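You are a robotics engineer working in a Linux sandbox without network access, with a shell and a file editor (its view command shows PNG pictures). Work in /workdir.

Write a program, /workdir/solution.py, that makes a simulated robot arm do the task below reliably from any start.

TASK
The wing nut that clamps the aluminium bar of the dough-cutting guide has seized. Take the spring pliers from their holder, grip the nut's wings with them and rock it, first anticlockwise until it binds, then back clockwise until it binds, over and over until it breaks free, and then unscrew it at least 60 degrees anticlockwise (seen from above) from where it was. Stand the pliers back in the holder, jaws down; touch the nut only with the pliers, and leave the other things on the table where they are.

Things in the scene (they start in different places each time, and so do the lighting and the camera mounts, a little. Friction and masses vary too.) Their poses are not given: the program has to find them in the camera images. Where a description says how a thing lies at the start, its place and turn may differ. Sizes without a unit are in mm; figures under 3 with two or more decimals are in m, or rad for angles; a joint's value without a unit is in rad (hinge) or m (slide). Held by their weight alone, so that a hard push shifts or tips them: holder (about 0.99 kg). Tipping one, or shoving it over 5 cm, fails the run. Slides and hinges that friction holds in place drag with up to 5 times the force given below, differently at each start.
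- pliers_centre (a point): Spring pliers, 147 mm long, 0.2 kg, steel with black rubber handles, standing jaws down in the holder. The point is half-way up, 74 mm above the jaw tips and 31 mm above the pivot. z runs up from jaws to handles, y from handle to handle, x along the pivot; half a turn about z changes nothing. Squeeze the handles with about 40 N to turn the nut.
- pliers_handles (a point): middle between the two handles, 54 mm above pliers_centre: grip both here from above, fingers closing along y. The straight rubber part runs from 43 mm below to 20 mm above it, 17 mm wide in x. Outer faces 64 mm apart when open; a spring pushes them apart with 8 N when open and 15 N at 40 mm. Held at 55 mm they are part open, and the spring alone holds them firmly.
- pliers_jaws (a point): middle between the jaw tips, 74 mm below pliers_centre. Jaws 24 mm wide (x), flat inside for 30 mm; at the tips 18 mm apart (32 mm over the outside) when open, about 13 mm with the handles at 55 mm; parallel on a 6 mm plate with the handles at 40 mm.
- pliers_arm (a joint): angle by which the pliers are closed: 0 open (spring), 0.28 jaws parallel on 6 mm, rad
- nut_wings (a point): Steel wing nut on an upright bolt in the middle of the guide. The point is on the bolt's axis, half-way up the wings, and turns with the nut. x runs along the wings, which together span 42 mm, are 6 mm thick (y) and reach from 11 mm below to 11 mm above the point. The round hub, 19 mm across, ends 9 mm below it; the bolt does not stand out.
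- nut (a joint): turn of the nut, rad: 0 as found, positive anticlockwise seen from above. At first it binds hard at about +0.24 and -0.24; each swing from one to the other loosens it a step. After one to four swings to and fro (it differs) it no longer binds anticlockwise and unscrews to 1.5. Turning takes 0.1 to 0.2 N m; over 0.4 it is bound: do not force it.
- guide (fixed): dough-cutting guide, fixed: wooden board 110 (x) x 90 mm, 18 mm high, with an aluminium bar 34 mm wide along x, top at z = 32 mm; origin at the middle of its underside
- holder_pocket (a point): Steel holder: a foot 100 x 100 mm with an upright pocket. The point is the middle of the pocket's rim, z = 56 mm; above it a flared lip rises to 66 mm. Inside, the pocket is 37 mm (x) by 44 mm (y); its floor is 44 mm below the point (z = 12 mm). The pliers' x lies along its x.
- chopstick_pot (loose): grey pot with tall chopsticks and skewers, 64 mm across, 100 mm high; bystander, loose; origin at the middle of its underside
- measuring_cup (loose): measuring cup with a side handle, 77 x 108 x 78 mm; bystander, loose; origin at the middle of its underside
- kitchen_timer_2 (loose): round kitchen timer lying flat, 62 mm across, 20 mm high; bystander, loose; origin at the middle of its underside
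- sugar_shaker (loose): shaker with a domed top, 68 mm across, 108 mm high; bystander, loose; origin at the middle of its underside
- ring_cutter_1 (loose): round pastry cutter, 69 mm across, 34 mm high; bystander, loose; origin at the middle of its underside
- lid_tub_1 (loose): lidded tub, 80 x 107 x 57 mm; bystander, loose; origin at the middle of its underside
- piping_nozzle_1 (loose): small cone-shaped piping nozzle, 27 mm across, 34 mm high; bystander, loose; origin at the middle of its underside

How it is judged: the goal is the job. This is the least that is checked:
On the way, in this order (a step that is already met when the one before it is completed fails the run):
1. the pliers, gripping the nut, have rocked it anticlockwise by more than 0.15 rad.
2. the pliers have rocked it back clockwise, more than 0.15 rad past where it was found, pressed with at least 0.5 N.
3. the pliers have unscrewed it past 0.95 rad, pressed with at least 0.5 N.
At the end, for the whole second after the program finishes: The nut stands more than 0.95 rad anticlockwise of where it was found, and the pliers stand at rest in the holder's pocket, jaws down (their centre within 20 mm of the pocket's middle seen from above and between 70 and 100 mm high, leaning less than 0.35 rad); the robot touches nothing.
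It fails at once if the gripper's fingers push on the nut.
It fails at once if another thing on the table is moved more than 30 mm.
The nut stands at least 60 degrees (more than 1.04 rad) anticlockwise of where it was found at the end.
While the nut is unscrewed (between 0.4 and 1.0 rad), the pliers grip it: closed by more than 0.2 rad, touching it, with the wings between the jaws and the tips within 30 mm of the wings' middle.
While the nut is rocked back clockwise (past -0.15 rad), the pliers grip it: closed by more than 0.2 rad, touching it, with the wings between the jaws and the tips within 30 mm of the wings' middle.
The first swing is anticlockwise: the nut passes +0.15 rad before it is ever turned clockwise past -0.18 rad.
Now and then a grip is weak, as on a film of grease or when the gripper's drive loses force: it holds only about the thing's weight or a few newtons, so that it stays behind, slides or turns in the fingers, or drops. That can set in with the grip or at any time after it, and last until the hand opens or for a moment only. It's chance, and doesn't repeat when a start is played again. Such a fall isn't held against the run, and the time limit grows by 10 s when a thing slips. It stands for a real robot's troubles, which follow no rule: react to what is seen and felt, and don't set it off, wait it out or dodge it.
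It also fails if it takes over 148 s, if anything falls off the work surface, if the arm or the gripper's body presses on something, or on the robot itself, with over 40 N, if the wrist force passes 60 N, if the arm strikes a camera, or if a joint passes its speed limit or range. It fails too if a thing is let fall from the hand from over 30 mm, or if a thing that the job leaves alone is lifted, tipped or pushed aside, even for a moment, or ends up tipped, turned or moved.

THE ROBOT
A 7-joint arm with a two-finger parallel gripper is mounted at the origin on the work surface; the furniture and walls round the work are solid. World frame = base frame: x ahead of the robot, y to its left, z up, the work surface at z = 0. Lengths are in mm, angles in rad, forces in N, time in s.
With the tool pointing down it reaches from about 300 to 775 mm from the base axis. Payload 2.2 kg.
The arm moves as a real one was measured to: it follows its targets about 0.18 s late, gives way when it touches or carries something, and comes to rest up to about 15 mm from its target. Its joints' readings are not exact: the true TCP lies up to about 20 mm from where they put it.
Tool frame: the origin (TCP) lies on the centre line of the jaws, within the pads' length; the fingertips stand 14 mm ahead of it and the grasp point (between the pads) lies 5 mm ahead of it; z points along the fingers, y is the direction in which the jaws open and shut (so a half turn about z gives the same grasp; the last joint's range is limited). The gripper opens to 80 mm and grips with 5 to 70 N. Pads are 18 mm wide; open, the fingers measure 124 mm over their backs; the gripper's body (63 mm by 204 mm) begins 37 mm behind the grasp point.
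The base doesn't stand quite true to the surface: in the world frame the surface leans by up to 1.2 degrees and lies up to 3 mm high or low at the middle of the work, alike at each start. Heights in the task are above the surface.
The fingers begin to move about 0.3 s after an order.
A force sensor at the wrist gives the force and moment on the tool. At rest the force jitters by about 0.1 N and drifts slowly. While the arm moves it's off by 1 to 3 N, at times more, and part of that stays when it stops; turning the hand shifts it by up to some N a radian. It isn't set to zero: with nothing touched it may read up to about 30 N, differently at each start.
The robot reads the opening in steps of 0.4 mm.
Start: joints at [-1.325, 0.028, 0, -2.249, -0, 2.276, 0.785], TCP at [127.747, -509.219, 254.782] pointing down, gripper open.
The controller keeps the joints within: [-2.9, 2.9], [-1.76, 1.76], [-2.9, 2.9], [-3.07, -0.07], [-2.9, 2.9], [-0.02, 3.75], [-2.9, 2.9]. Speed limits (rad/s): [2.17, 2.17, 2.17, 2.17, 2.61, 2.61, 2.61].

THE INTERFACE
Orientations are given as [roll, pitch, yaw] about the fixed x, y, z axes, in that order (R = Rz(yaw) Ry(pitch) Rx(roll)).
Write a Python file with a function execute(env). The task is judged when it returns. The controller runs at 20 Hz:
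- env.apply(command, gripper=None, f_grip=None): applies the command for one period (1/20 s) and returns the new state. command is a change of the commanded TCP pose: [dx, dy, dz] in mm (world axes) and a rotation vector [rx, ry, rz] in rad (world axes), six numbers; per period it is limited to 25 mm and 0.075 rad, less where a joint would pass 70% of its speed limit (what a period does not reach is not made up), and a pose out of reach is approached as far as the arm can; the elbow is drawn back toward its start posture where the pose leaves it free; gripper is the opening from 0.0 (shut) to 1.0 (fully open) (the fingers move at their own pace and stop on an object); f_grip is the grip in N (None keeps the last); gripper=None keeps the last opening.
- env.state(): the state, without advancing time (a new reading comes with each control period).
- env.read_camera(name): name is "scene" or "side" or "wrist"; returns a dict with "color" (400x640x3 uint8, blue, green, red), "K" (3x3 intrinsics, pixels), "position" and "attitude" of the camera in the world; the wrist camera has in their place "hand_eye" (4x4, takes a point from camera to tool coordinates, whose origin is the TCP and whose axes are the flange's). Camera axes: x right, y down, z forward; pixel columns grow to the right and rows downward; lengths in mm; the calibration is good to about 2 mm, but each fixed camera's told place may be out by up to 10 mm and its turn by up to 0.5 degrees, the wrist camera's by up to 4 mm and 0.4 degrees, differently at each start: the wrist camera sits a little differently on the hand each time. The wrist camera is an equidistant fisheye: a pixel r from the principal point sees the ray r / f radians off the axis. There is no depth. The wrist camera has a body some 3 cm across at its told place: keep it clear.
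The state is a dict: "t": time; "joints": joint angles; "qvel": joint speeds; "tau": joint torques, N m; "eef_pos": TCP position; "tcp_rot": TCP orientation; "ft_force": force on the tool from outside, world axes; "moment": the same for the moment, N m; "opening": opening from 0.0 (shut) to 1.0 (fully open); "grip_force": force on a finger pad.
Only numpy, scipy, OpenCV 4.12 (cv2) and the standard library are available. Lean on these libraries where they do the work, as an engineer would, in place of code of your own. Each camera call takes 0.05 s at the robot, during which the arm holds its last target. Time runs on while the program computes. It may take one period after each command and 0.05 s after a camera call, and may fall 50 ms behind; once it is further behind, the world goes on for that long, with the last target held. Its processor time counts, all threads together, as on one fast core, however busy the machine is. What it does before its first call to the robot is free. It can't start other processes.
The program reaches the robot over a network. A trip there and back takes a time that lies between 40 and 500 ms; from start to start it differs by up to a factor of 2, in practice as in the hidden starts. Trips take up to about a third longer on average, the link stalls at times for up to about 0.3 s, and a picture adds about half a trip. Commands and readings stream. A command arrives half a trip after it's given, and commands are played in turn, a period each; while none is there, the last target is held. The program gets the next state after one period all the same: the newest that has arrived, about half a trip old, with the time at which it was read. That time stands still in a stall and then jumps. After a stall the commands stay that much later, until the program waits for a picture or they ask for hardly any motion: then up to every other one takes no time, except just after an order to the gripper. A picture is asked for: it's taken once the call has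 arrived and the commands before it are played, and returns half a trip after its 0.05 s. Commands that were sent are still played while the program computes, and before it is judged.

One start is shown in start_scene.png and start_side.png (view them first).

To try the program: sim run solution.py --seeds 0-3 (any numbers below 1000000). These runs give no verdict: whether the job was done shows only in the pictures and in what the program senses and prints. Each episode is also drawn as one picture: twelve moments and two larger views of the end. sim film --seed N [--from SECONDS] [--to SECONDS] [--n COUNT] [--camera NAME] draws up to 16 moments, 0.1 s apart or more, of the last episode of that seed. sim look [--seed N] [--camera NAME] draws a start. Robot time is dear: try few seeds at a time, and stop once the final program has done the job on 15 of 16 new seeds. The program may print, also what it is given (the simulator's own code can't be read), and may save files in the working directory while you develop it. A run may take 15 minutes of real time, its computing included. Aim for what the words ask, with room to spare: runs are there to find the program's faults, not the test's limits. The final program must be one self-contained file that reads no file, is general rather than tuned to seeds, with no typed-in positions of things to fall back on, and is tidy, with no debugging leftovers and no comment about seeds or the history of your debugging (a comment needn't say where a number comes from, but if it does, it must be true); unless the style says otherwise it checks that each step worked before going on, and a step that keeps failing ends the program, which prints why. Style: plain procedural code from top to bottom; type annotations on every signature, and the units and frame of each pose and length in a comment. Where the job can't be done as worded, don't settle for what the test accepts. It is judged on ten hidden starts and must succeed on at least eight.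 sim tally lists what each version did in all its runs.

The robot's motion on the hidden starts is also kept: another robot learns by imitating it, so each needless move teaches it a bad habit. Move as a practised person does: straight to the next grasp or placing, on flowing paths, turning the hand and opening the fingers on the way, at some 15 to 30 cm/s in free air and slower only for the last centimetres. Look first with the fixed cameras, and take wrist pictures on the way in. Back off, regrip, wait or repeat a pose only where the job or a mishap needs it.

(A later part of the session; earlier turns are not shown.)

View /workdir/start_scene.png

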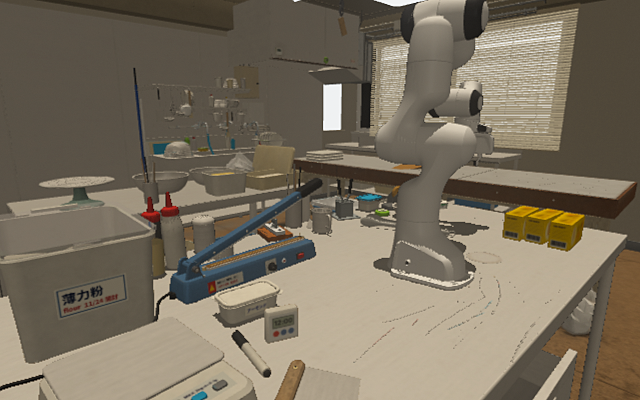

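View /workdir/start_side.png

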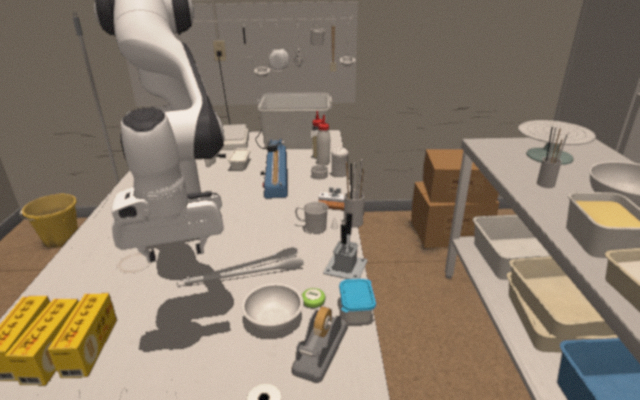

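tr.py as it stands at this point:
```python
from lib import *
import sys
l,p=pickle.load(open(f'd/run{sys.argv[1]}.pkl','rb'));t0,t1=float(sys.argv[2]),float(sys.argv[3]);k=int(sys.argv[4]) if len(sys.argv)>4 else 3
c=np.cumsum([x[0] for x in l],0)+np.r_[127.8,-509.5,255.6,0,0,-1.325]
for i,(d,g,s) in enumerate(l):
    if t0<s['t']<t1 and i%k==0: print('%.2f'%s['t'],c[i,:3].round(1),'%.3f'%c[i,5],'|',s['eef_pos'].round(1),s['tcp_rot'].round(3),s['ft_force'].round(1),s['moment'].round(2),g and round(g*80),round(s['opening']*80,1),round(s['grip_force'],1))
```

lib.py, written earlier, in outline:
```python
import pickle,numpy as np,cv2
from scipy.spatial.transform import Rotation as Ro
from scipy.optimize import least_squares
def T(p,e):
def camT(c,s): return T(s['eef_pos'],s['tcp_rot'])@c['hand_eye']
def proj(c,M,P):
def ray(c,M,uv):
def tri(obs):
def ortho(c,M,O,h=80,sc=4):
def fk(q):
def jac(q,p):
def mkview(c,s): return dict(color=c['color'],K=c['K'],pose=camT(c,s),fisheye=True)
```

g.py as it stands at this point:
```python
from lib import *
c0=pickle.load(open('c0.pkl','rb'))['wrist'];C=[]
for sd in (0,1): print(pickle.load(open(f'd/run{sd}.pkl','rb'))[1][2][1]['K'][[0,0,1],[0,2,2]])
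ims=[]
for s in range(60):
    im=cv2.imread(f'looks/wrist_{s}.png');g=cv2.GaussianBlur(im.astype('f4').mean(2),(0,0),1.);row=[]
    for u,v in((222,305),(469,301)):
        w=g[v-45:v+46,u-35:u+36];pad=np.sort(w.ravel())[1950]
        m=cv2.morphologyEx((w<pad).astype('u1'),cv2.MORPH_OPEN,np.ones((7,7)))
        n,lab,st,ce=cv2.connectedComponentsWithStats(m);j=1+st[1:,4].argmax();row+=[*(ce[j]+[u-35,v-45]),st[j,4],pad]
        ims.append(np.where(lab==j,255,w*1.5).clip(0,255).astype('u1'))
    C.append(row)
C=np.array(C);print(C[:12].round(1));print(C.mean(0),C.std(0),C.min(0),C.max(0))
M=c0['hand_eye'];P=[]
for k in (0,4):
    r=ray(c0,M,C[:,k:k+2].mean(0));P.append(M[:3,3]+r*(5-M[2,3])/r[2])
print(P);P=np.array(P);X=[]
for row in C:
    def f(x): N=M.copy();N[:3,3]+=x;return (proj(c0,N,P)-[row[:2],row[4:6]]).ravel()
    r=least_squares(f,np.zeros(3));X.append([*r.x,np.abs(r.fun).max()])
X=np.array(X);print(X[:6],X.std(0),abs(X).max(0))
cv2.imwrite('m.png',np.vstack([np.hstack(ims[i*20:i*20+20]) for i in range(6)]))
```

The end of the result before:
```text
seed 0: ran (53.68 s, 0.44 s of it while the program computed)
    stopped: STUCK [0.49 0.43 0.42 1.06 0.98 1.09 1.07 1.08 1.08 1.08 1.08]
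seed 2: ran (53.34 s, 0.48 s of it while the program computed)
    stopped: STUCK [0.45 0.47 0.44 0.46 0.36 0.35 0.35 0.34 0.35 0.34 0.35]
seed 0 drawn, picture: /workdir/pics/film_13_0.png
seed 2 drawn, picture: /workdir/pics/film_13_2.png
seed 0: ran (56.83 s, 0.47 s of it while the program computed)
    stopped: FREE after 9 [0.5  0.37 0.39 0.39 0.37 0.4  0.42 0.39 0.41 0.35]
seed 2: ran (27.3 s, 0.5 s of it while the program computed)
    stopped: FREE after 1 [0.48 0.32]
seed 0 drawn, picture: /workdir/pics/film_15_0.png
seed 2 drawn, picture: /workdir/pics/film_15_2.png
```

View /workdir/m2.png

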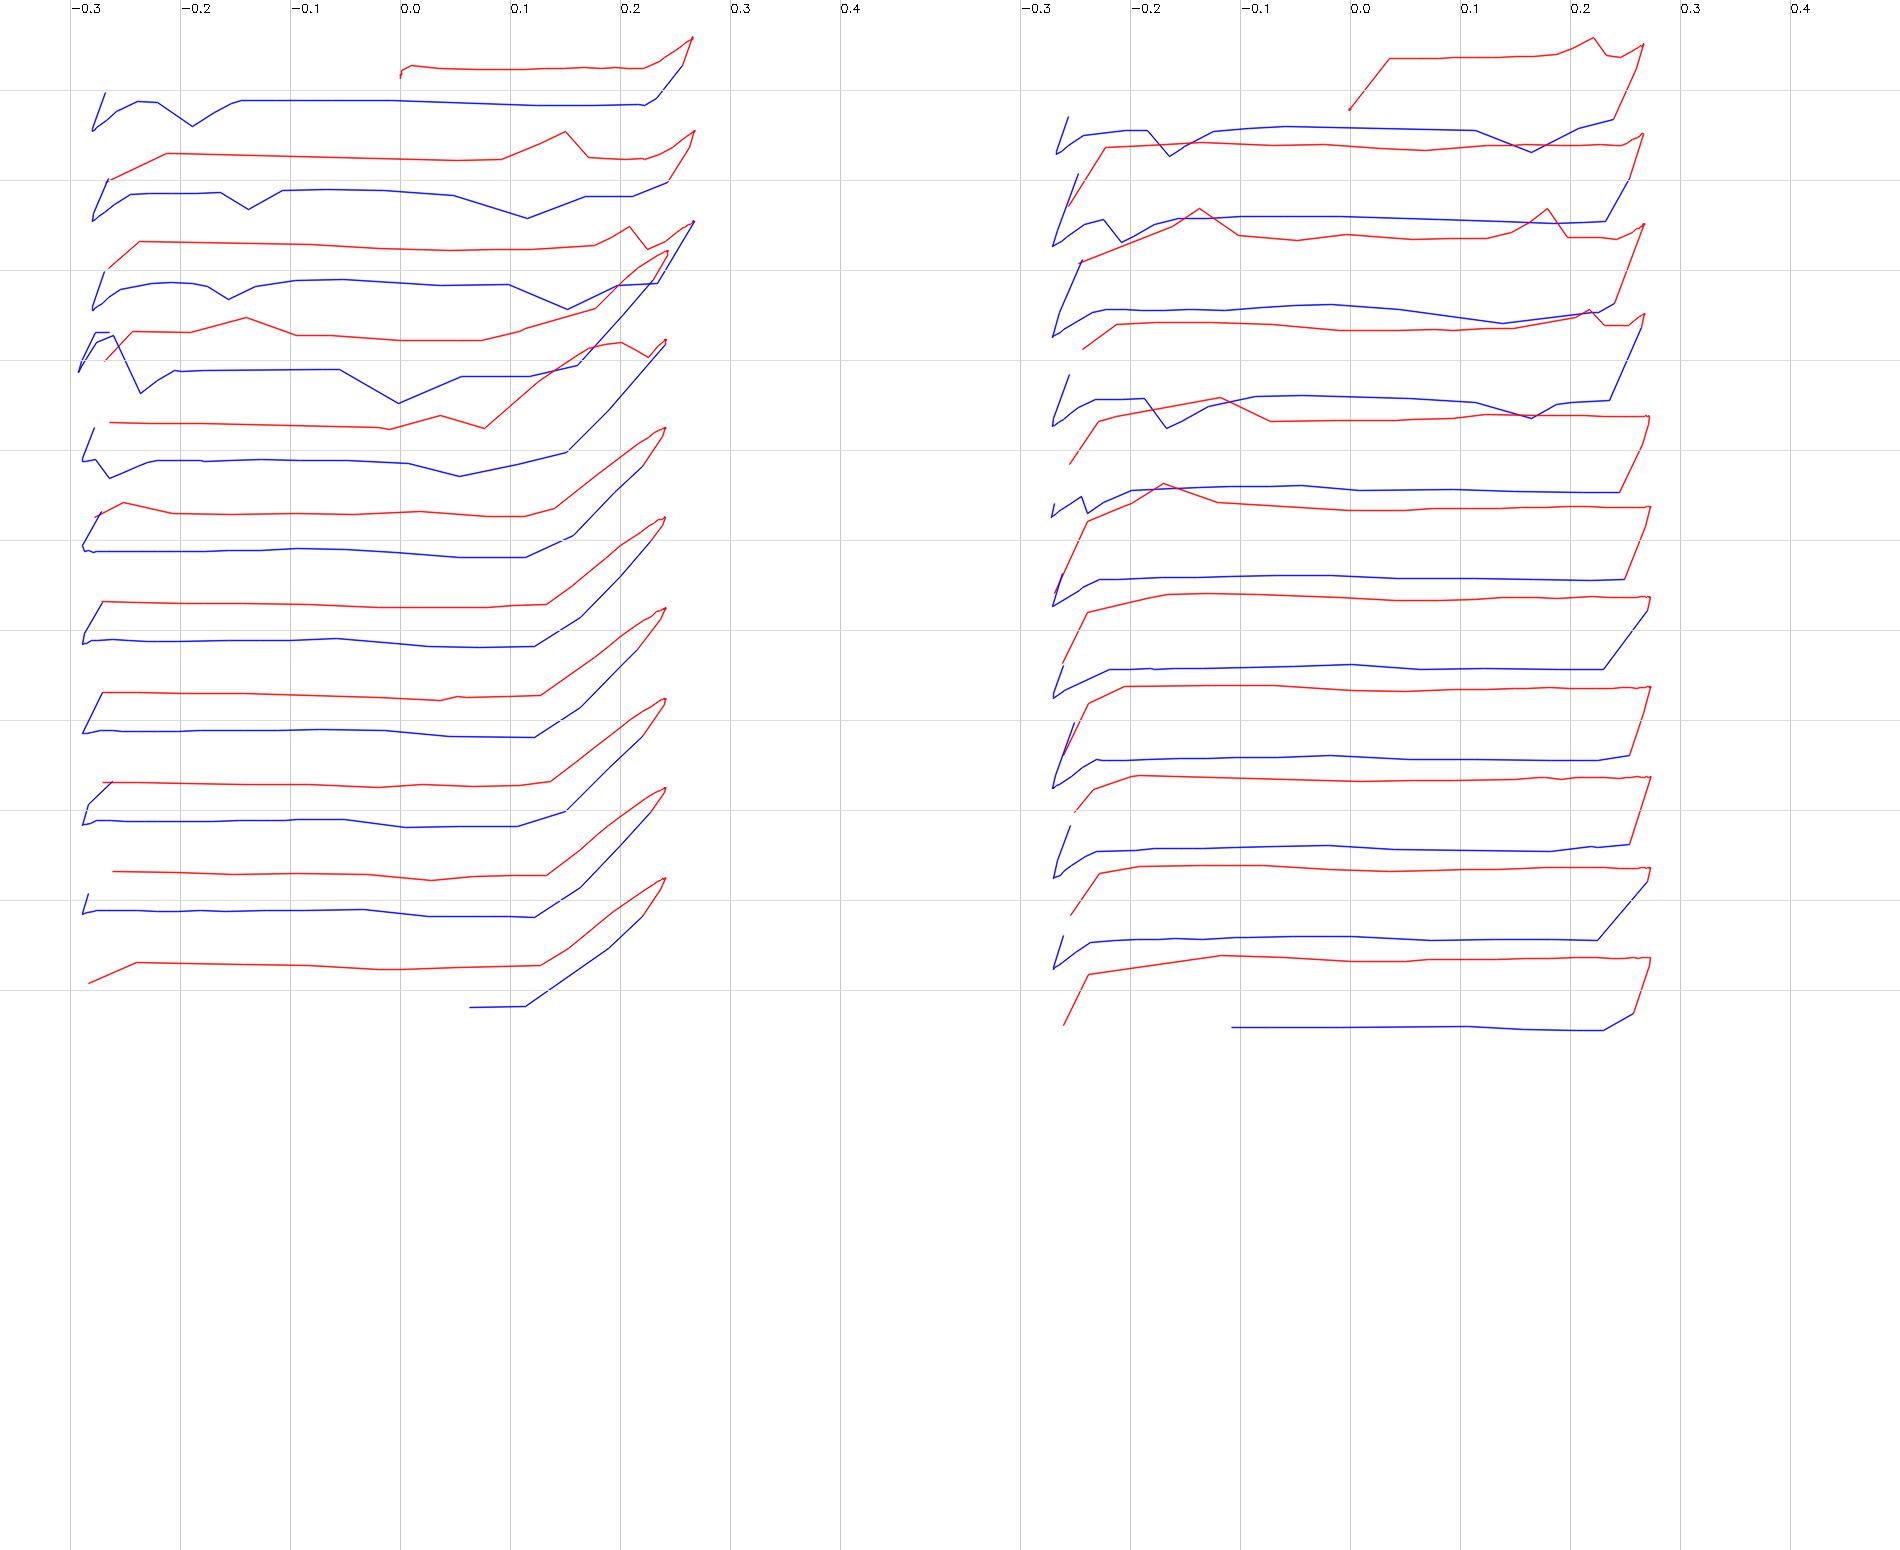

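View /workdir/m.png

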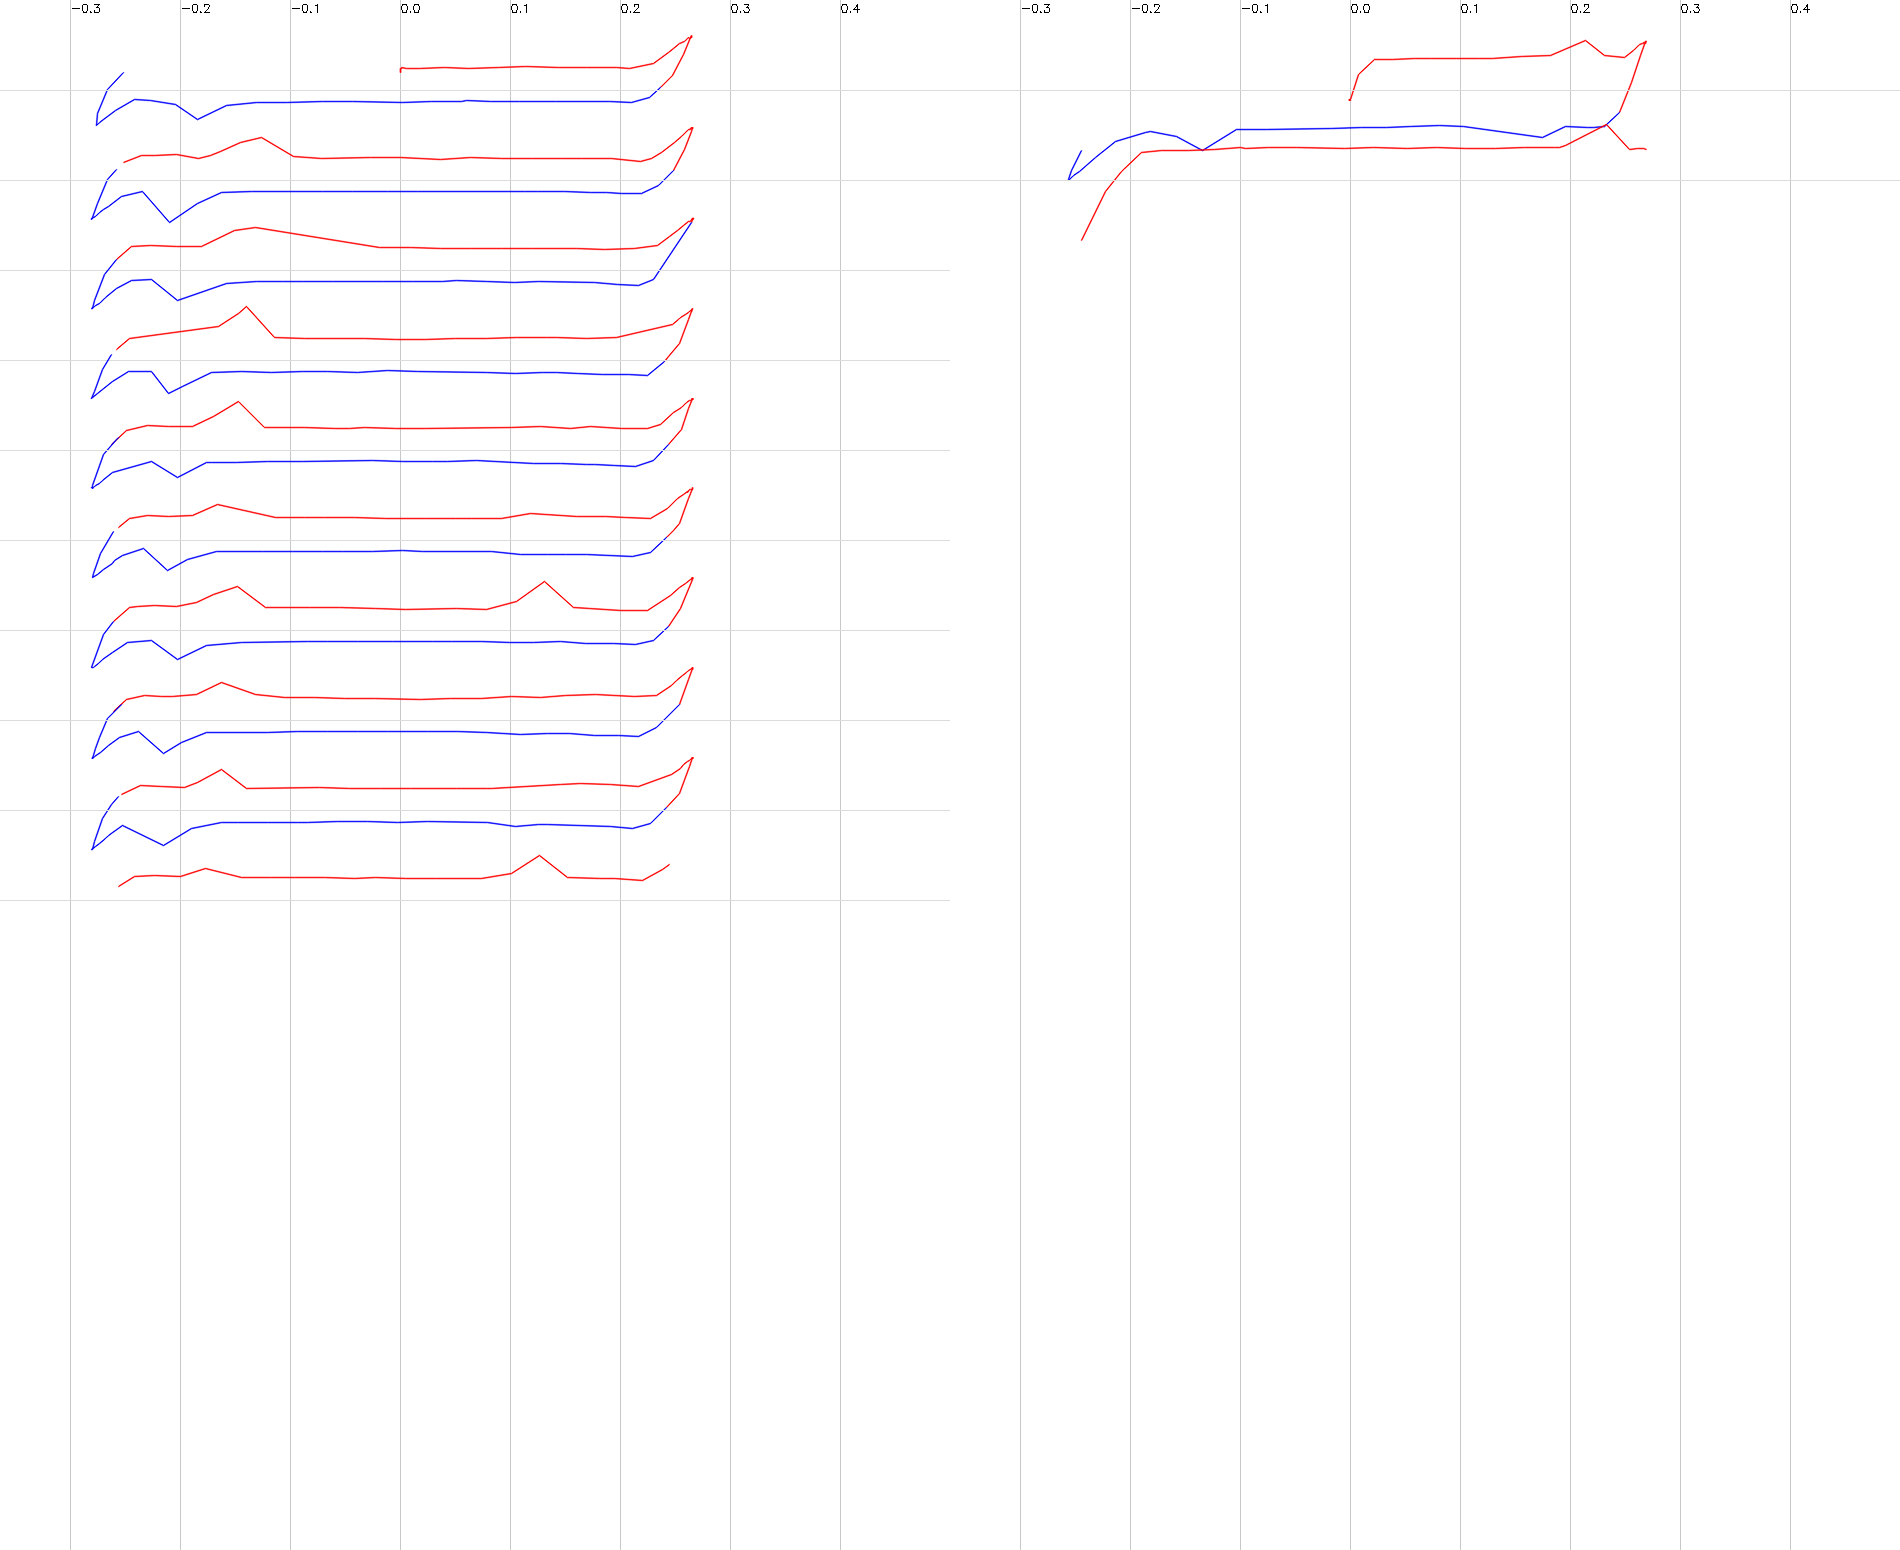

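```bash
cd /workdir; python3 tr.py C0 26.5 34 2 | cut -c29-; echo; python3 tr.py D2 19 28 3 | cut -c29-
```

```text
575 | [506.5 189.  187.6] [3.115 0.032 0.063] [-2.9  6.  -7.5] [0.74 0.7  0.32] None 37.2 39.9
605 | [506.5 189.1 187.6] [3.115 0.032 0.055] [-2.8  5.9 -7.3] [0.71 0.68 0.39] None 37.2 39.9
635 | [506.5 189.1 187.6] [3.115 0.032 0.052] [-2.8  5.5 -7.4] [0.7  0.68 0.41] None 37.2 39.9
647 | [506.5 189.2 187.6] [3.115 0.032 0.053] [-3.1  4.9 -7.1] [0.52 0.65 0.33] None 37.2 39.9
647 | [506.4 189.4 187.6] [3.116 0.033 0.094] [-2.   5.4 -8.1] [ 0.39  0.43 -0.29] None 37.2 39.8
647 | [506.4 189.4 187.6] [3.116 0.033 0.094] [-2.   5.4 -8.1] [ 0.39  0.43 -0.29] None 37.2 39.8
647 | [506.2 189.9 187.5] [3.119 0.036 0.25 ] [ 0.2  3.5 -7.7] [ 0.02  0.12 -0.25] None 37.2 39.7
647 | [505.9 190.7 187.6] [3.117 0.038 0.377] [-0.7  3.  -7.9] [-0.06 -0.15 -0.2 ] None 37.2 39.7
647 | [505.9 191.  187.6] [3.117 0.04  0.451] [  0.8   3.4 -10.1] [ 0.02 -0.24 -0.21] None 37.2 39.7
647 | [505.8 191.3 187.7] [3.117 0.042 0.524] [ -0.    3.2 -10. ] [ 0.03 -0.29 -0.33] None 37.2 39.7
647 | [505.9 191.3 187.6] [3.118 0.042 0.556] [-1.8  2.5 -7.6] [-0.14  0.16 -0.2 ] None 37.2 39.7
647 | [505.8 191.5 187.6] [3.118 0.043 0.583] [-2.2  2.6 -8.3] [-0.13  0.08 -0.37] None 37.2 39.7
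647 | [505.8 191.4 187.6] [3.118 0.043 0.59 ] [-1.9  2.6 -8.7] [-0.08  0.08 -0.43] None 37.2 39.7
502 | [505.8 191.4 187.6] [3.119 0.043 0.596] [-2.   2.5 -8.5] [-0.07  0.08 -0.46] None 37.2 39.7
357 | [505.8 191.4 187.6] [3.119 0.043 0.598] [-2.1  2.4 -8.6] [-0.07  0.07 -0.48] None 37.2 39.7
213 | [505.8 191.4 187.6] [3.119 0.043 0.598] [-2.1  2.5 -8.5] [-0.07  0.07 -0.48] None 37.2 39.7
125 | [505.8 191.4 187.6] [3.119 0.044 0.599] [-2.   2.7 -8.6] [-0.08  0.07 -0.48] None 37.2 39.7
095 | [505.8 191.4 187.6] [3.119 0.043 0.599] [-2.1  2.5 -8.6] [-0.07  0.07 -0.49] None 37.2 39.7
065 | [505.8 191.4 187.6] [3.119 0.043 0.599] [-2.1  2.6 -8.6] [-0.07  0.07 -0.49] None 37.2 39.7
035 | [505.8 191.4 187.6] [3.119 0.043 0.599] [-2.2  2.6 -8.4] [-0.07  0.07 -0.49] None 37.2 39.7
008 | [505.8 191.4 187.6] [3.119 0.043 0.599] [-2.2  2.6 -8.4] [-0.07  0.07 -0.49] None 37.2 39.7
008 | [505.8 191.4 187.6] [3.119 0.043 0.599] [-2.2  2.6 -8.4] [-0.07  0.07 -0.49] None 37.2 39.7
008 | [506.  191.  187.6] [3.116 0.042 0.53 ] [-3.1  4.5 -6.7] [0.52 0.6  0.15] None 37.2 39.8
008 | [506.  190.7 187.5] [3.113 0.039 0.43 ] [-2.1  5.3 -8. ] [0.81 0.37 0.14] None 37.2 39.8
153 | [506.2 190.  187.4] [3.114 0.035 0.28 ] [-2.3  5.9 -7.8] [0.8  0.59 0.1 ] None 37.2 39.9
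298 | [506.3 189.6 187.5] [3.115 0.034 0.2  ] [-3.3  6.1 -7.3] [0.7  0.69 0.17] None 37.2 39.8
442 | [506.4 189.5 187.4] [3.114 0.033 0.157] [-1.9  6.1 -8.1] [0.8  0.58 0.16] None 37.2 39.9
530 | [506.4 189.4 187.4] [3.115 0.032 0.124] [-1.9  5.6 -8.7] [0.8  0.48 0.13] None 37.2 39.8
560 | [506.5 189.1 187.4] [3.115 0.032 0.078] [-2.4  6.3 -7.3] [0.78 0.55 0.19] None 37.2 39.9
590 | [506.5 189.  187.4] [3.115 0.031 0.061] [-2.3  6.1 -7.9] [0.76 0.59 0.34] None 37.2 39.9
620 | [506.5 189.1 187.4] [3.115 0.031 0.054] [-2.6  6.3 -8. ] [0.74 0.61 0.38] None 37.2 39.9
647 | [506.5 189.1 187.4] [3.115 0.031 0.052] [-2.6  6.2 -8.2] [0.73 0.61 0.41] None 37.2 39.9
647 | [506.4 189.3 187.4] [3.115 0.032 0.063] [-2.4  5.3 -7.9] [0.36 0.48 0.02] None 37.2 39.8
647 | [506.4 189.6 187.4] [3.118 0.033 0.141] [-0.9  4.7 -9. ] [ 0.08  0.24 -0.27] None 37.2 39.7
647 | [506.2 189.9 187.4] [3.119 0.035 0.238] [ 0.2  4.3 -9.6] [-0.01 -0.09 -0.24] None 37.2 39.7
647 | [506.  190.4 187.4] [3.118 0.037 0.332] [  0.1   3.7 -10.3] [ 0.01 -0.23 -0.2 ] None 37.2 39.7
647 | [505.9 190.8 187.4] [3.117 0.039 0.405] [-0.5  3.1 -9.5] [-0.02 -0.19 -0.19] None 37.2 39.7
647 | [505.8 191.  187.4] [3.117 0.04  0.446] [-0.9  3.4 -9.7] [ 0.03 -0.23 -0.32] None 37.2 39.7
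647 | [505.1 193.  187.1] [3.119 0.041 0.51 ] [  0.3   3.1 -10.5] [-0.11 -0.36 -0.51] None 37.2 39.1
647 | [505.2 192.8 187.1] [3.119 0.041 0.537] [ -0.3   4.4 -10.8] [ 0.46 -0.12 -0.82] None 37.6 38.9
647 | [505.2 192.7 187. ] [3.121 0.042 0.566] [ -0.8   3.8 -10.3] [ 0.45 -0.12 -1.04] None 37.6 38.8
575 | [505.2 192.7 187. ] [3.121 0.042 0.571] [ -1.    3.8 -10.6] [ 0.46 -0.12 -1.07] None 37.6 38.8
430 | [505.2 192.7 187. ] [3.121 0.042 0.573] [ -0.9   4.  -10.2] [ 0.46 -0.11 -1.09] None 37.6 38.8
285 | [505.2 192.7 187. ] [3.121 0.042 0.574] [ -0.9   4.  -10.2] [ 0.46 -0.11 -1.09] None 37.6 38.8
140 | [505.2 192.7 187. ] [3.121 0.042 0.575] [ -1.    3.9 -10.1] [ 0.46 -0.11 -1.09] None 37.6 38.8
110 | [505.2 192.7 187. ] [3.121 0.042 0.575] [ -0.8   4.  -10.2] [ 0.46 -0.11 -1.1 ] None 37.6 38.8
080 | [505.2 192.7 187. ] [3.121 0.042 0.575] [ -0.9   3.9 -10.3] [ 0.46 -0.11 -1.1 ] None 37.6 38.8
050 | [505.2 192.8 187. ] [3.121 0.042 0.575] [ -0.7   3.9 -10.3] [ 0.46 -0.12 -1.1 ] None 37.6 38.8
020 | [505.2 192.8 187.1] [3.121 0.042 0.575] [ -0.8   4.  -10.1] [ 0.46 -0.11 -1.09] None 37.6 38.8
008 | [505.2 192.7 187. ] [3.121 0.042 0.575] [-1.   4.  -9.9] [ 0.53 -0.08 -1.04] None 37.6 38.8
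008 | [505.3 192.4 187. ] [3.12  0.041 0.535] [-1.1  5.6 -8.4] [ 0.84  0.12 -0.46] None 37.2 39.2
008 | [505.4 192.1 187. ] [3.117 0.039 0.449] [-2.1  6.8 -8.5] [1.1  0.24 0.16] None 37.2 39.9
080 | [505.6 191.5 187. ] [3.116 0.036 0.33 ] [-1.8  7.2 -9.2] [1.09 0.21 0.44] None 37.2 40.0
225 | [505.8 191.1 187. ] [3.117 0.035 0.262] [ 0.1  7.4 -9.3] [1.28 0.05 0.1 ] None 37.2 39.9
370 | [505.8 191.1 187. ] [3.117 0.035 0.262] [ 0.1  7.4 -9.3] [1.28 0.05 0.1 ] None 37.2 39.9
515 | [506.  190.6 187. ] [3.118 0.033 0.133] [-0.8  7.7 -9.5] [1.25 0.05 0.12] None 37.2 39.8
545 | [506.  190.4 186.9] [3.118 0.032 0.111] [-1.1  7.2 -9.7] [1.24 0.05 0.21] None 37.2 40.0
575 | [506.1 190.2 187. ] [3.117 0.032 0.071] [-1.5  5.8 -8.4] [ 0.63  0.11 -0.25] None 37.6 38.8
605 | [506.5 189.3 186.9] [3.117 0.031 0.047] [  0.1   7.7 -11.4] [ 1.26 -0.29 -0.01] None 37.6 39.5
635 | [506.5 189.3 186.9] [3.117 0.031 0.04 ] [  0.3   7.7 -11.1] [ 1.19 -0.27  0.11] None 37.6 39.7
647 | [506.4 189.5 186.9] [3.117 0.031 0.042] [  0.3   6.9 -10.9] [ 0.98 -0.3   0.01] None 37.6 39.5
647 | [506.3 189.7 186.9] [3.117 0.031 0.055] [  0.3   5.8 -10.6] [ 0.81 -0.35 -0.28] None 37.6 38.9
647 | [506.3 189.9 186.9] [3.119 0.032 0.104] [  0.5   4.9 -11.2] [ 0.6  -0.36 -0.27] None 37.6 38.9
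647 | [505.8 191.1 186.9] [3.12  0.036 0.312] [  0.4   3.8 -11.6] [ 0.28 -0.44 -0.22] None 37.6 38.8
647 | [505.8 191.5 186.9] [3.119 0.036 0.368] [  0.9   3.5 -10.9] [ 0.22 -0.4  -0.35] None 37.6 38.6
647 | [505.6 191.8 186.8] [3.119 0.039 0.458] [ -0.9   3.7 -10.7] [ 0.18 -0.25 -0.69] None 38.0 38.1
647 | [505.6 191.8 186.8] [3.12  0.039 0.491] [ -0.4   4.3 -11.1] [ 0.28 -0.3  -0.94] None 38.0 37.8
647 | [505.6 191.8 186.7] [3.121 0.04  0.517] [  0.2   3.8 -10.9] [ 0.26 -0.28 -1.06] None 38.7 37.7
647 | [505.7 192.4 186.7] [3.122 0.039 0.547] [  1.    4.1 -11.2] [ 0.41 -0.52 -0.99] None 38.0 38.4
647 | [505.8 192.8 186.7] [3.122 0.039 0.562] [-0.7  3.5 -9.7] [ 0.29 -0.22 -0.99] None 37.6 38.7
502 | [505.8 192.7 186.7] [3.123 0.039 0.569] [ -1.1   4.  -10.3] [ 0.4  -0.19 -1.07] None 38.0 38.7
357 | [505.8 192.7 186.7] [3.123 0.039 0.572] [ -0.9   3.9 -10.7] [ 0.4  -0.2  -1.09] None 38.0 38.7
213 | [505.8 192.7 186.7] [3.123 0.039 0.573] [ -0.8   3.9 -10.7] [ 0.4 -0.2 -1.1] None 38.0 38.7
125 | [505.8 192.7 186.7] [3.123 0.039 0.573] [ -0.9   3.7 -10.6] [ 0.4 -0.2 -1.1] None 38.0 38.7
095 | [505.8 192.7 186.7] [3.123 0.039 0.573] [ -1.    3.7 -10.5] [ 0.41 -0.2  -1.1 ] None 38.0 38.7

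.003 | [504.7  73.2 200.8] [ 3.127  0.047 -0.993] [-0.1 -1.4 -9. ] [ 0.   -0.23  0.02] 0.0 55.3 9.7
.002 | [504.8  73.2 197.3] [ 3.127  0.047 -0.994] [-0.1 -1.7 -8.8] [ 0.01 -0.23  0.02] 0.0 55.3 9.7
.002 | [504.9  73.3 194.5] [ 3.127  0.047 -0.994] [-0.1 -1.5 -9.4] [ 0.02 -0.22  0.02] 0.0 55.3 9.7
.002 | [505.   73.3 192.2] [ 3.127  0.047 -0.994] [-0.2 -1.8 -9. ] [ 0.01 -0.24  0.02] 0.0 55.3 9.7
.001 | [505.   73.3 190.2] [ 3.127  0.047 -0.994] [ 0.3 -1.8 -8.9] [ 0.01 -0.23  0.03] 0.0 55.3 9.7
.001 | [505.1  73.3 189.1] [ 3.126  0.047 -0.994] [-0.2 -1.4 -9.2] [ 0.01 -0.24  0.02] 0.0 55.3 9.7
.001 | [505.1  73.2 189. ] [ 3.126  0.047 -0.994] [ 0.  -1.5 -9.2] [ 0.01 -0.24  0.03] 0.0 48.3 11.5
.964 | [505.3  73.1 189.2] [ 3.127  0.046 -0.994] [-1.6 -1.8 -6.5] [-0.03  0.13  0.1 ] None 37.2 40.0
.881 | [505.3  73.1 189.2] [ 3.127  0.046 -0.994] [-1.3 -1.9 -5.6] [-0.03  0.11  0.1 ] None 37.2 39.9
.799 | [505.3  73.1 189.1] [ 3.126  0.046 -0.994] [-1.3 -1.9 -5.5] [0.01 0.1  0.09] None 37.2 40.0
.716 | [505.2  73.1 189.1] [ 3.126  0.045 -0.994] [-1.3 -1.8 -5.2] [0.02 0.1  0.09] None 37.2 40.0
.671 | [505.2  73.1 189.2] [ 3.126  0.045 -0.994] [-1.3 -2.  -5. ] [0.02 0.1  0.09] None 37.2 40.0
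.671 | [505.3  73.1 189.1] [ 3.126  0.045 -0.994] [-1.4 -2.1 -4.9] [0.01 0.11 0.1 ] None 37.2 40.0
.671 | [505.2  73.5 189.1] [ 3.127  0.044 -0.955] [-1.7 -3.  -3.8] [-0.18  0.13 -0.31] None 37.2 39.9
.671 | [505.2  73.7 189.1] [ 3.128  0.043 -0.897] [-0.8 -1.6 -3.9] [-0.12  0.05 -0.31] None 37.2 39.9
.671 | [505.1  73.8 189.1] [ 3.129  0.041 -0.838] [-0.5 -2.3 -4.5] [-0.08 -0.03 -0.33] None 37.2 39.9
.671 | [505.1  74.1 189.1] [ 3.13   0.04  -0.762] [-1.1 -1.8 -5.5] [ 0.09  0.07 -0.35] None 37.2 39.9
.671 | [505.   74.6 189.1] [ 3.131  0.039 -0.731] [-1.1 -2.3 -4.7] [-0.18  0.14 -0.46] None 37.2 39.9
.754 | [505.   74.6 189.1] [ 3.131  0.039 -0.727] [-0.7 -2.5 -4.9] [-0.21  0.14 -0.48] None 37.2 39.9
.836 | [505.   74.6 189.1] [ 3.131  0.039 -0.725] [-0.7 -2.7 -4.9] [-0.24  0.15 -0.48] None 37.2 39.9
.919 | [505.   74.7 189.1] [ 3.131  0.039 -0.725] [-0.7 -2.8 -4.9] [-0.27  0.17 -0.48] None 37.2 39.9
.001 | [505.   74.7 189.1] [ 3.131  0.039 -0.725] [-0.8 -2.8 -4.8] [-0.27  0.17 -0.49] None 37.2 39.9
.084 | [505.   74.6 189.1] [ 3.131  0.039 -0.725] [-0.8 -2.4 -4.8] [-0.17  0.14 -0.48] None 37.2 39.9
.166 | [505.1  74.2 189.1] [ 3.13   0.038 -0.738] [-0.8 -0.9 -4.6] [ 0.29 -0.01 -0.08] None 37.2 39.9
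.249 | [505.   74.4 189.1] [ 3.128  0.037 -0.773] [-1.4 -0.9 -3.4] [0.24 0.05 0.37] None 37.2 40.0
.311 | [505.1  74.3 189.1] [ 3.127  0.037 -0.798] [-1.  -0.5 -4.8] [0.33 0.   0.37] None 37.2 40.0
.311 | [505.5  73.4 189.1] [ 3.124  0.033 -0.913] [-0.3  0.  -9.2] [ 0.66 -0.27  0.35] None 37.2 40.1
.311 | [505.6  73.4 189.1] [ 3.122  0.032 -0.961] [-0.1 -0.6 -8. ] [ 0.56 -0.13  0.37] None 37.2 40.1
.229 | [505.6  73.1 189. ] [ 3.12   0.031 -1.069] [-1.7 -0.2 -5.7] [0.5 0.2 0.4] None 37.2 40.1
.146 | [505.6  72.8 189. ] [ 3.119  0.032 -1.152] [-0.8 -0.8 -7.4] [ 0.3  -0.47  0.47] None 37.2 40.7
.064 | [506.1  72.2 188.9] [ 3.12   0.03  -1.207] [-2.6 -1.5 -5.1] [0.24 0.21 0.51] None 37.2 40.0
.981 | [505.9  72.1 188.9] [ 3.12   0.029 -1.245] [-3.3 -2.2 -3.9] [0.18 0.33 0.86] None 37.2 40.0
.899 | [505.9  72.2 188.9] [ 3.12   0.028 -1.25 ] [-3.  -2.2 -3.8] [0.13 0.34 0.9 ] None 37.2 40.0
.816 | [505.8  72.7 188.9] [ 3.12   0.029 -1.238] [-2.8 -2.7 -3.8] [-0.1   0.34  0.6 ] None 37.2 39.9
.734 | [505.8  72.6 188.9] [ 3.122  0.03  -1.183] [-2.8 -2.5 -5. ] [-0.05  0.16 -0.27] None 37.2 40.1
.671 | [505.8  72.6 188.9] [ 3.124  0.031 -1.118] [-1.7 -2.1 -5.5] [ 0.04 -0.02 -0.3 ] None 37.2 40.1
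.671 | [505.8  72.7 188.9] [ 3.125  0.032 -1.068] [-0.7 -2.1 -5.1] [ 0.13 -0.13 -0.33] None 37.2 40.1
.671 | [505.8  73.1 188.9] [ 3.128  0.033 -0.973] [-0.7 -2.7 -6.4] [-0.02 -0.17 -0.33] None 37.2 40.1
.671 | [505.7  73.4 188.9] [ 3.131  0.034 -0.889] [ 0.2 -2.1 -5.4] [-0.16 -0.16 -0.31] None 37.2 40.1
.671 | [505.7  73.7 188.9] [ 3.133  0.034 -0.808] [-0.7 -1.9 -6.6] [-0.19 -0.21 -0.33] None 36.9 40.1
.671 | [505.6  74.  188.9] [ 3.134  0.033 -0.761] [ 0.9 -2.1 -6.6] [-0.26 -0.35 -0.55] None 36.9 40.2
.671 | [505.6  74.2 188.9] [ 3.134  0.033 -0.727] [-0.4 -2.5 -7.1] [-0.19 -0.15 -0.31] None 36.9 40.1
```

```bash
cd /workdir; cat > g.py <<'E'
from lib import *
import work as S
for sd,P,me in (('B0',[486.87,-260.741,150.047,-0.036,-0.023,-0.554],[2,-1.7,1.5]),('B1',[467.208,85.129,143.681,-0.026,-0.017,0.034],0),('B2',[459.01,-183.645,146.734,-0.034,-0.03,-0.676],0),('B3',[444.4,-151.269,147.018,-0.042,-0.005,0.449],0)):
    l,p=pickle.load(open(f'd/run{sd}.pkl','rb'));P=S.pose(P[:3],P[3:]);t0=p[3][2]['t'];print(sd,t0,[round(x[2]['t'],2) for x in p])
    c=np.cumsum([x[0] for x in l],0)+np.r_[127.8,-509.5,255.6,0,0,-1.325]
    for i,(d,g,s) in enumerate(l):
        if t0+1.5<s['t']<t0+4.8 and i%4==0: print(round(s['t'],2),S.transform(np.linalg.inv(P),c[i,:3]).round(1),S.difference(np.linalg.inv(P)@S.tcp(s)@S.IDEAL_HOLD,np.eye(4)),round(s['opening']*80,1),s['ft_force'].round(1))
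E
python3 g.py
```

```text
B0 6.15 [0.56, 1.45, 2.25, 6.15, 14.26, 17.06]
7.78 [ 2.1 -1.6 10.1] [ 4.35  -0.062 32.574  0.016  0.013  0.007] 80.0 [ 1.   5.  -8.1]
8.0 [ 1.1 -1.6  5.8] [ 4.376  0.378 22.671  0.016  0.012  0.006] 80.0 [ 0.2  4.2 -7.6]
8.19 [ 0.5 -1.8  4.9] [ 4.287  0.586 16.509  0.015  0.012  0.004] 80.0 [ 0.7  4.6 -7.5]
8.4 [-0.1 -1.9  4.9] [ 3.927  0.386 11.638  0.014  0.012  0.002] 80.0 [ 0.5  4.2 -7.2]
8.55 [-0.6 -2.   4.9] [3.305 0.278 8.642 0.013 0.012 0.002] 80.0 [ 0.8  4.4 -7.8]
8.8 [-0.9 -2.   4.9] [2.328 0.028 4.315 0.012 0.011 0.002] 80.0 [ 1.   4.4 -7.9]
8.99 [-0.9 -2.   4.9] [ 1.901 -0.226  2.865  0.01   0.011  0.002] 80.0 [ 0.5  4.1 -7.4]
9.21 [-0.9 -2.   4.9] [ 1.799 -0.552  2.585  0.008  0.011  0.002] 80.0 [ 0.4  3.9 -7.7]
9.4 [-0.9 -2.   4.9] [ 1.561 -0.694  2.254  0.006  0.011  0.002] 80.0 [ 0.6  4.2 -7.5]
9.53 [-0.9 -2.   4.9] [ 1.428 -0.782  2.03   0.005  0.011  0.003] 80.0 [ 0.9  4.1 -7.8]
9.81 [-0.9 -2.   4.9] [ 1.433 -0.973  1.933  0.002  0.011  0.003] 70.1 [ 0.7  3.8 -7.6]
9.99 [-0.8 -1.9  6.8] [ 2.645 -2.113  3.731  0.001  0.005  0.002] 56.0 [-0.3  4.1 -3. ]
10.17 [-0.  -2.2 27.3] [ 2.845 -2.145  3.894 -0.     0.004  0.002] 55.3 [-0.1  4.3 -2.8]
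10.33 [ 1.5 -3.1 71.2] [ 2.854 -2.047  3.9   -0.001  0.004  0.003] 55.3 [ 0.2  4.2 -2.9]
10.58 [  3.3  -4.4 126.4] [ 2.902 -1.884  3.923 -0.003  0.004  0.003] 55.3 [ 0.2  4.4 -2.8]
10.79 [  4.9  -5.4 181.6] [ 3.026 -1.79   4.268 -0.004  0.003  0.004] 55.3 [-0.   4.1 -7.9]
B1 6.6167 [0.49, 1.23, 2.03, 6.62, 14.09, 16.57]
8.18 [ 1.1 -0.7 13.1] [ 2.897 -0.295 37.205  0.012  0.013  0.005] 80.0 [ 1.3 -2.6 -1.9]
8.39 [ 0.3 -0.6  8.7] [ 3.332 -0.413 24.911  0.012  0.012  0.004] 80.0 [ 1.1 -2.5 -1.7]
8.6 [-0.4 -0.5  5. ] [ 3.375  0.172 17.708  0.012  0.012  0.004] 80.0 [ 0.8 -1.7 -2.2]
8.78 [-0.9 -0.6  5. ] [ 3.29   0.284 13.389  0.012  0.012  0.003] 80.0 [ 1.5 -2.1 -2.1]
8.97 [-1.3 -0.7  5. ] [2.772 0.141 9.345 0.011 0.012 0.001] 80.0 [ 0.8 -2.5 -2.2]
9.17 [-1.5 -0.7  5. ] [1.987 0.309 5.171 0.011 0.012 0.001] 80.0 [ 1.2 -2.7 -1.8]
9.4 [-1.5 -0.7  5. ] [1.522 0.288 2.578 0.011 0.012 0.   ] 80.0 [ 1.  -2.1 -2.1]
9.59 [-1.5 -0.7  5. ] [1.52  0.107 2.416 0.01  0.012 0.001] 80.0 [ 1.2 -2.1 -1.7]
9.71 [-1.5 -0.7  5. ] [1.438 0.026 2.28  0.009 0.012 0.001] 80.0 [ 1.3 -2.1 -1.6]
9.97 [-1.5 -0.7  5. ] [ 1.386 -0.072  2.11   0.007  0.012  0.001] 77.4 [ 0.9 -2.4 -1.9]
10.17 [-1.5 -0.7  5. ] [ 2.477 -0.365  3.269  0.007  0.007  0.001] 59.0 [ 1.1 -3.3  4.9]
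10.4 [-1.  -1.  19.8] [ 3.149 -1.083  4.063  0.006  0.004 -0.   ] 55.3 [ 0.9 -3.1  4. ]
10.58 [-0.1 -1.9 57.6] [ 3.135 -1.019  4.05   0.005  0.004  0.   ] 55.3 [ 0.9 -2.9  4.1]
10.77 [  1.   -3.2 111.9] [ 3.174 -0.932  4.089  0.004  0.003  0.001] 55.3 [ 0.9 -2.9  4. ]
10.97 [  2.   -4.7 167. ] [ 3.303 -0.83   4.541  0.003  0.002  0.001] 55.3 [ 1.6 -2.5 -3.8]
11.19 [  2.9 -10.9 221.5] [ 1.665 -1.753 17.558 -0.004  0.009  0.002] 55.3 [ 0.2 -2.1 -5.3]
11.38 [  2.1 -54.5 248.5] [ 4.437 -3.788 59.727 -0.015  0.007 -0.005] 55.3 [ 1.6 -1.9 -4.3]
B2 6.1833 [0.58, 1.43, 2.28, 6.18, 13.61, 16.79]
7.73 [ 1.8 -0.2 12.7] [ 3.5    0.307 37.999  0.01   0.016  0.004] 80.0 [-0.4 -1.4 -7.3]
7.93 [ 1.  -0.5  8.3] [ 3.291  1.213 26.538  0.01   0.015  0.004] 80.0 [-0.5 -1.7 -6.6]
8.14 [ 0.4 -0.9  4.9] [ 3.133  1.538 18.938  0.01   0.015  0.004] 80.0 [-0.3 -1.3 -6.2]
8.32 [ 0.  -1.2  4.9] [ 3.039  1.618 14.513  0.01   0.014  0.003] 80.0 [-0.  -1.3 -6.7]
8.53 [-0.3 -1.5  5. ] [ 2.504  1.539 10.063  0.01   0.014  0.002] 80.0 [ 0.3 -1.3 -6.5]
8.72 [-0.5 -1.6  5. ] [1.857 1.245 6.039 0.009 0.014 0.001] 80.0 [ 0.6 -1.6 -7.3]
8.87 [-0.5 -1.6  5. ] [1.446 1.027 3.492 0.009 0.015 0.001] 80.0 [ 0.1 -1.3 -6.2]
9.14 [-0.5 -1.6  5. ] [1.414 0.586 2.603 0.008 0.014 0.001] 80.0 [ 0.2 -1.5 -6.7]
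9.34 [-0.5 -1.6  5. ] [1.329 0.393 2.426 0.007 0.014 0.001] 80.0 [ 0.2 -1.4 -6.5]
9.53 [-0.5 -1.6  5. ] [1.304 0.233 2.283 0.005 0.014 0.001] 79.6 [-0.1 -1.6 -6.4]
9.72 [-0.5 -1.6  5. ] [1.461 0.293 2.395 0.005 0.012 0.001] 63.8 [-0.4 -2.4  2.5]
9.91 [-0.1 -1.5 13.9] [ 2.948 -0.47   4.227  0.005  0.007 -0.001] 55.3 [-0.9 -1.7 -1.2]
10.13 [ 1.2 -2.  45.9] [ 3.003 -0.312  4.266  0.005  0.006  0.   ] 55.3 [-0.9 -1.6 -1.1]
10.32 [ 3.3 -2.9 98.4] [ 3.025 -0.225  4.281  0.004  0.005  0.001] 55.3 [-0.8 -1.6 -1.2]
10.53 [  5.5  -4.  153.6] [ 3.071 -0.191  4.352  0.003  0.005  0.001] 55.3 [-0.9 -1.5 -2.5]
10.66 [  6.2  -3.3 208.9] [ 3.163 -0.068  4.684  0.003  0.004  0.001] 55.3 [-0.1 -1.3 -8.6]
10.91 [-12.   19.  246.5] [ 2.178 -1.057 21.792 -0.005  0.008  0.003] 55.3 [-0.4 -1.7 -9.9]
B3 6.2667 [0.51, 1.21, 2.03, 6.27, 13.66, 16.27]
7.98 [-1.3 -2.   9.4] [ 3.467 -2.453 29.287  0.011 -0.    -0.008] 80.0 [ 0.9 -0.1  0.4]
8.18 [-1.8 -1.4  5. ] [ 3.535 -2.195 20.972  0.011 -0.001 -0.003] 80.0 [ 1.7 -0.8 -0.2]
8.4 [-2.2 -1.2  4.9] [ 3.143 -1.994 14.049  0.011 -0.001  0.   ] 80.0 [ 1.3 -1.   0.4]
8.57 [-2.7 -1.   4.9] [ 2.491 -1.836 10.304  0.011 -0.001  0.001] 80.0 [ 2.  0. -0.]
8.77 [-2.9 -0.8  4.9] [ 1.84  -1.376  6.321  0.01  -0.001  0.002] 80.0 [1.1 0.4 0.1]
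8.94 [-2.9 -0.8  4.9] [ 1.404 -0.989  3.381  0.011 -0.001  0.003] 80.0 [ 1.7 -0.  -0. ]
9.18 [-2.9 -0.8  4.9] [ 1.14  -1.017  2.784  0.011 -0.001  0.002] 80.0 [1.5 0.  0.3]
9.36 [-2.9 -0.8  4.9] [ 0.986 -0.987  2.623  0.01  -0.     0.002] 80.0 [1.3 0.  0.2]
9.58 [-2.9 -0.8  4.9] [ 0.85  -0.953  2.494  0.01   0.     0.003] 79.6 [ 1.4 -0.   0.2]
9.79 [-2.9 -0.8  4.9] [ 1.307 -1.322  3.     0.008 -0.001  0.003] 61.9 [0.7 0.6 7.8]
9.98 [-2.5 -1.1 14.1] [ 1.98  -2.484  4.44   0.003 -0.006  0.002] 55.3 [ 0.8 -0.1  6.3]
10.16 [-2.2 -2.3 47. ] [ 2.047 -2.414  4.457  0.003 -0.005  0.003] 55.3 [0.9 0.1 6.3]
10.4 [ -2.1  -4.4 100.4] [ 2.075 -2.411  4.466  0.002 -0.005  0.003] 55.3 [0.7 0.2 6.2]
10.53 [ -2.   -6.6 156.3] [ 2.129 -2.414  4.572  0.002 -0.005  0.003] 55.3 [0.7 0.1 3.8]
10.8 [ -0.7  -6.  212.2] [ 0.52  -1.621 12.044  0.004  0.002  0.003] 55.3 [ 0.6  0.3 -3.9]
11.0 [ 14.9  26.4 247.2] [ 0.326 -5.339 52.363 -0.003  0.013  0.002] 55.3 [ 2.8 -0.6 -3.8]
```

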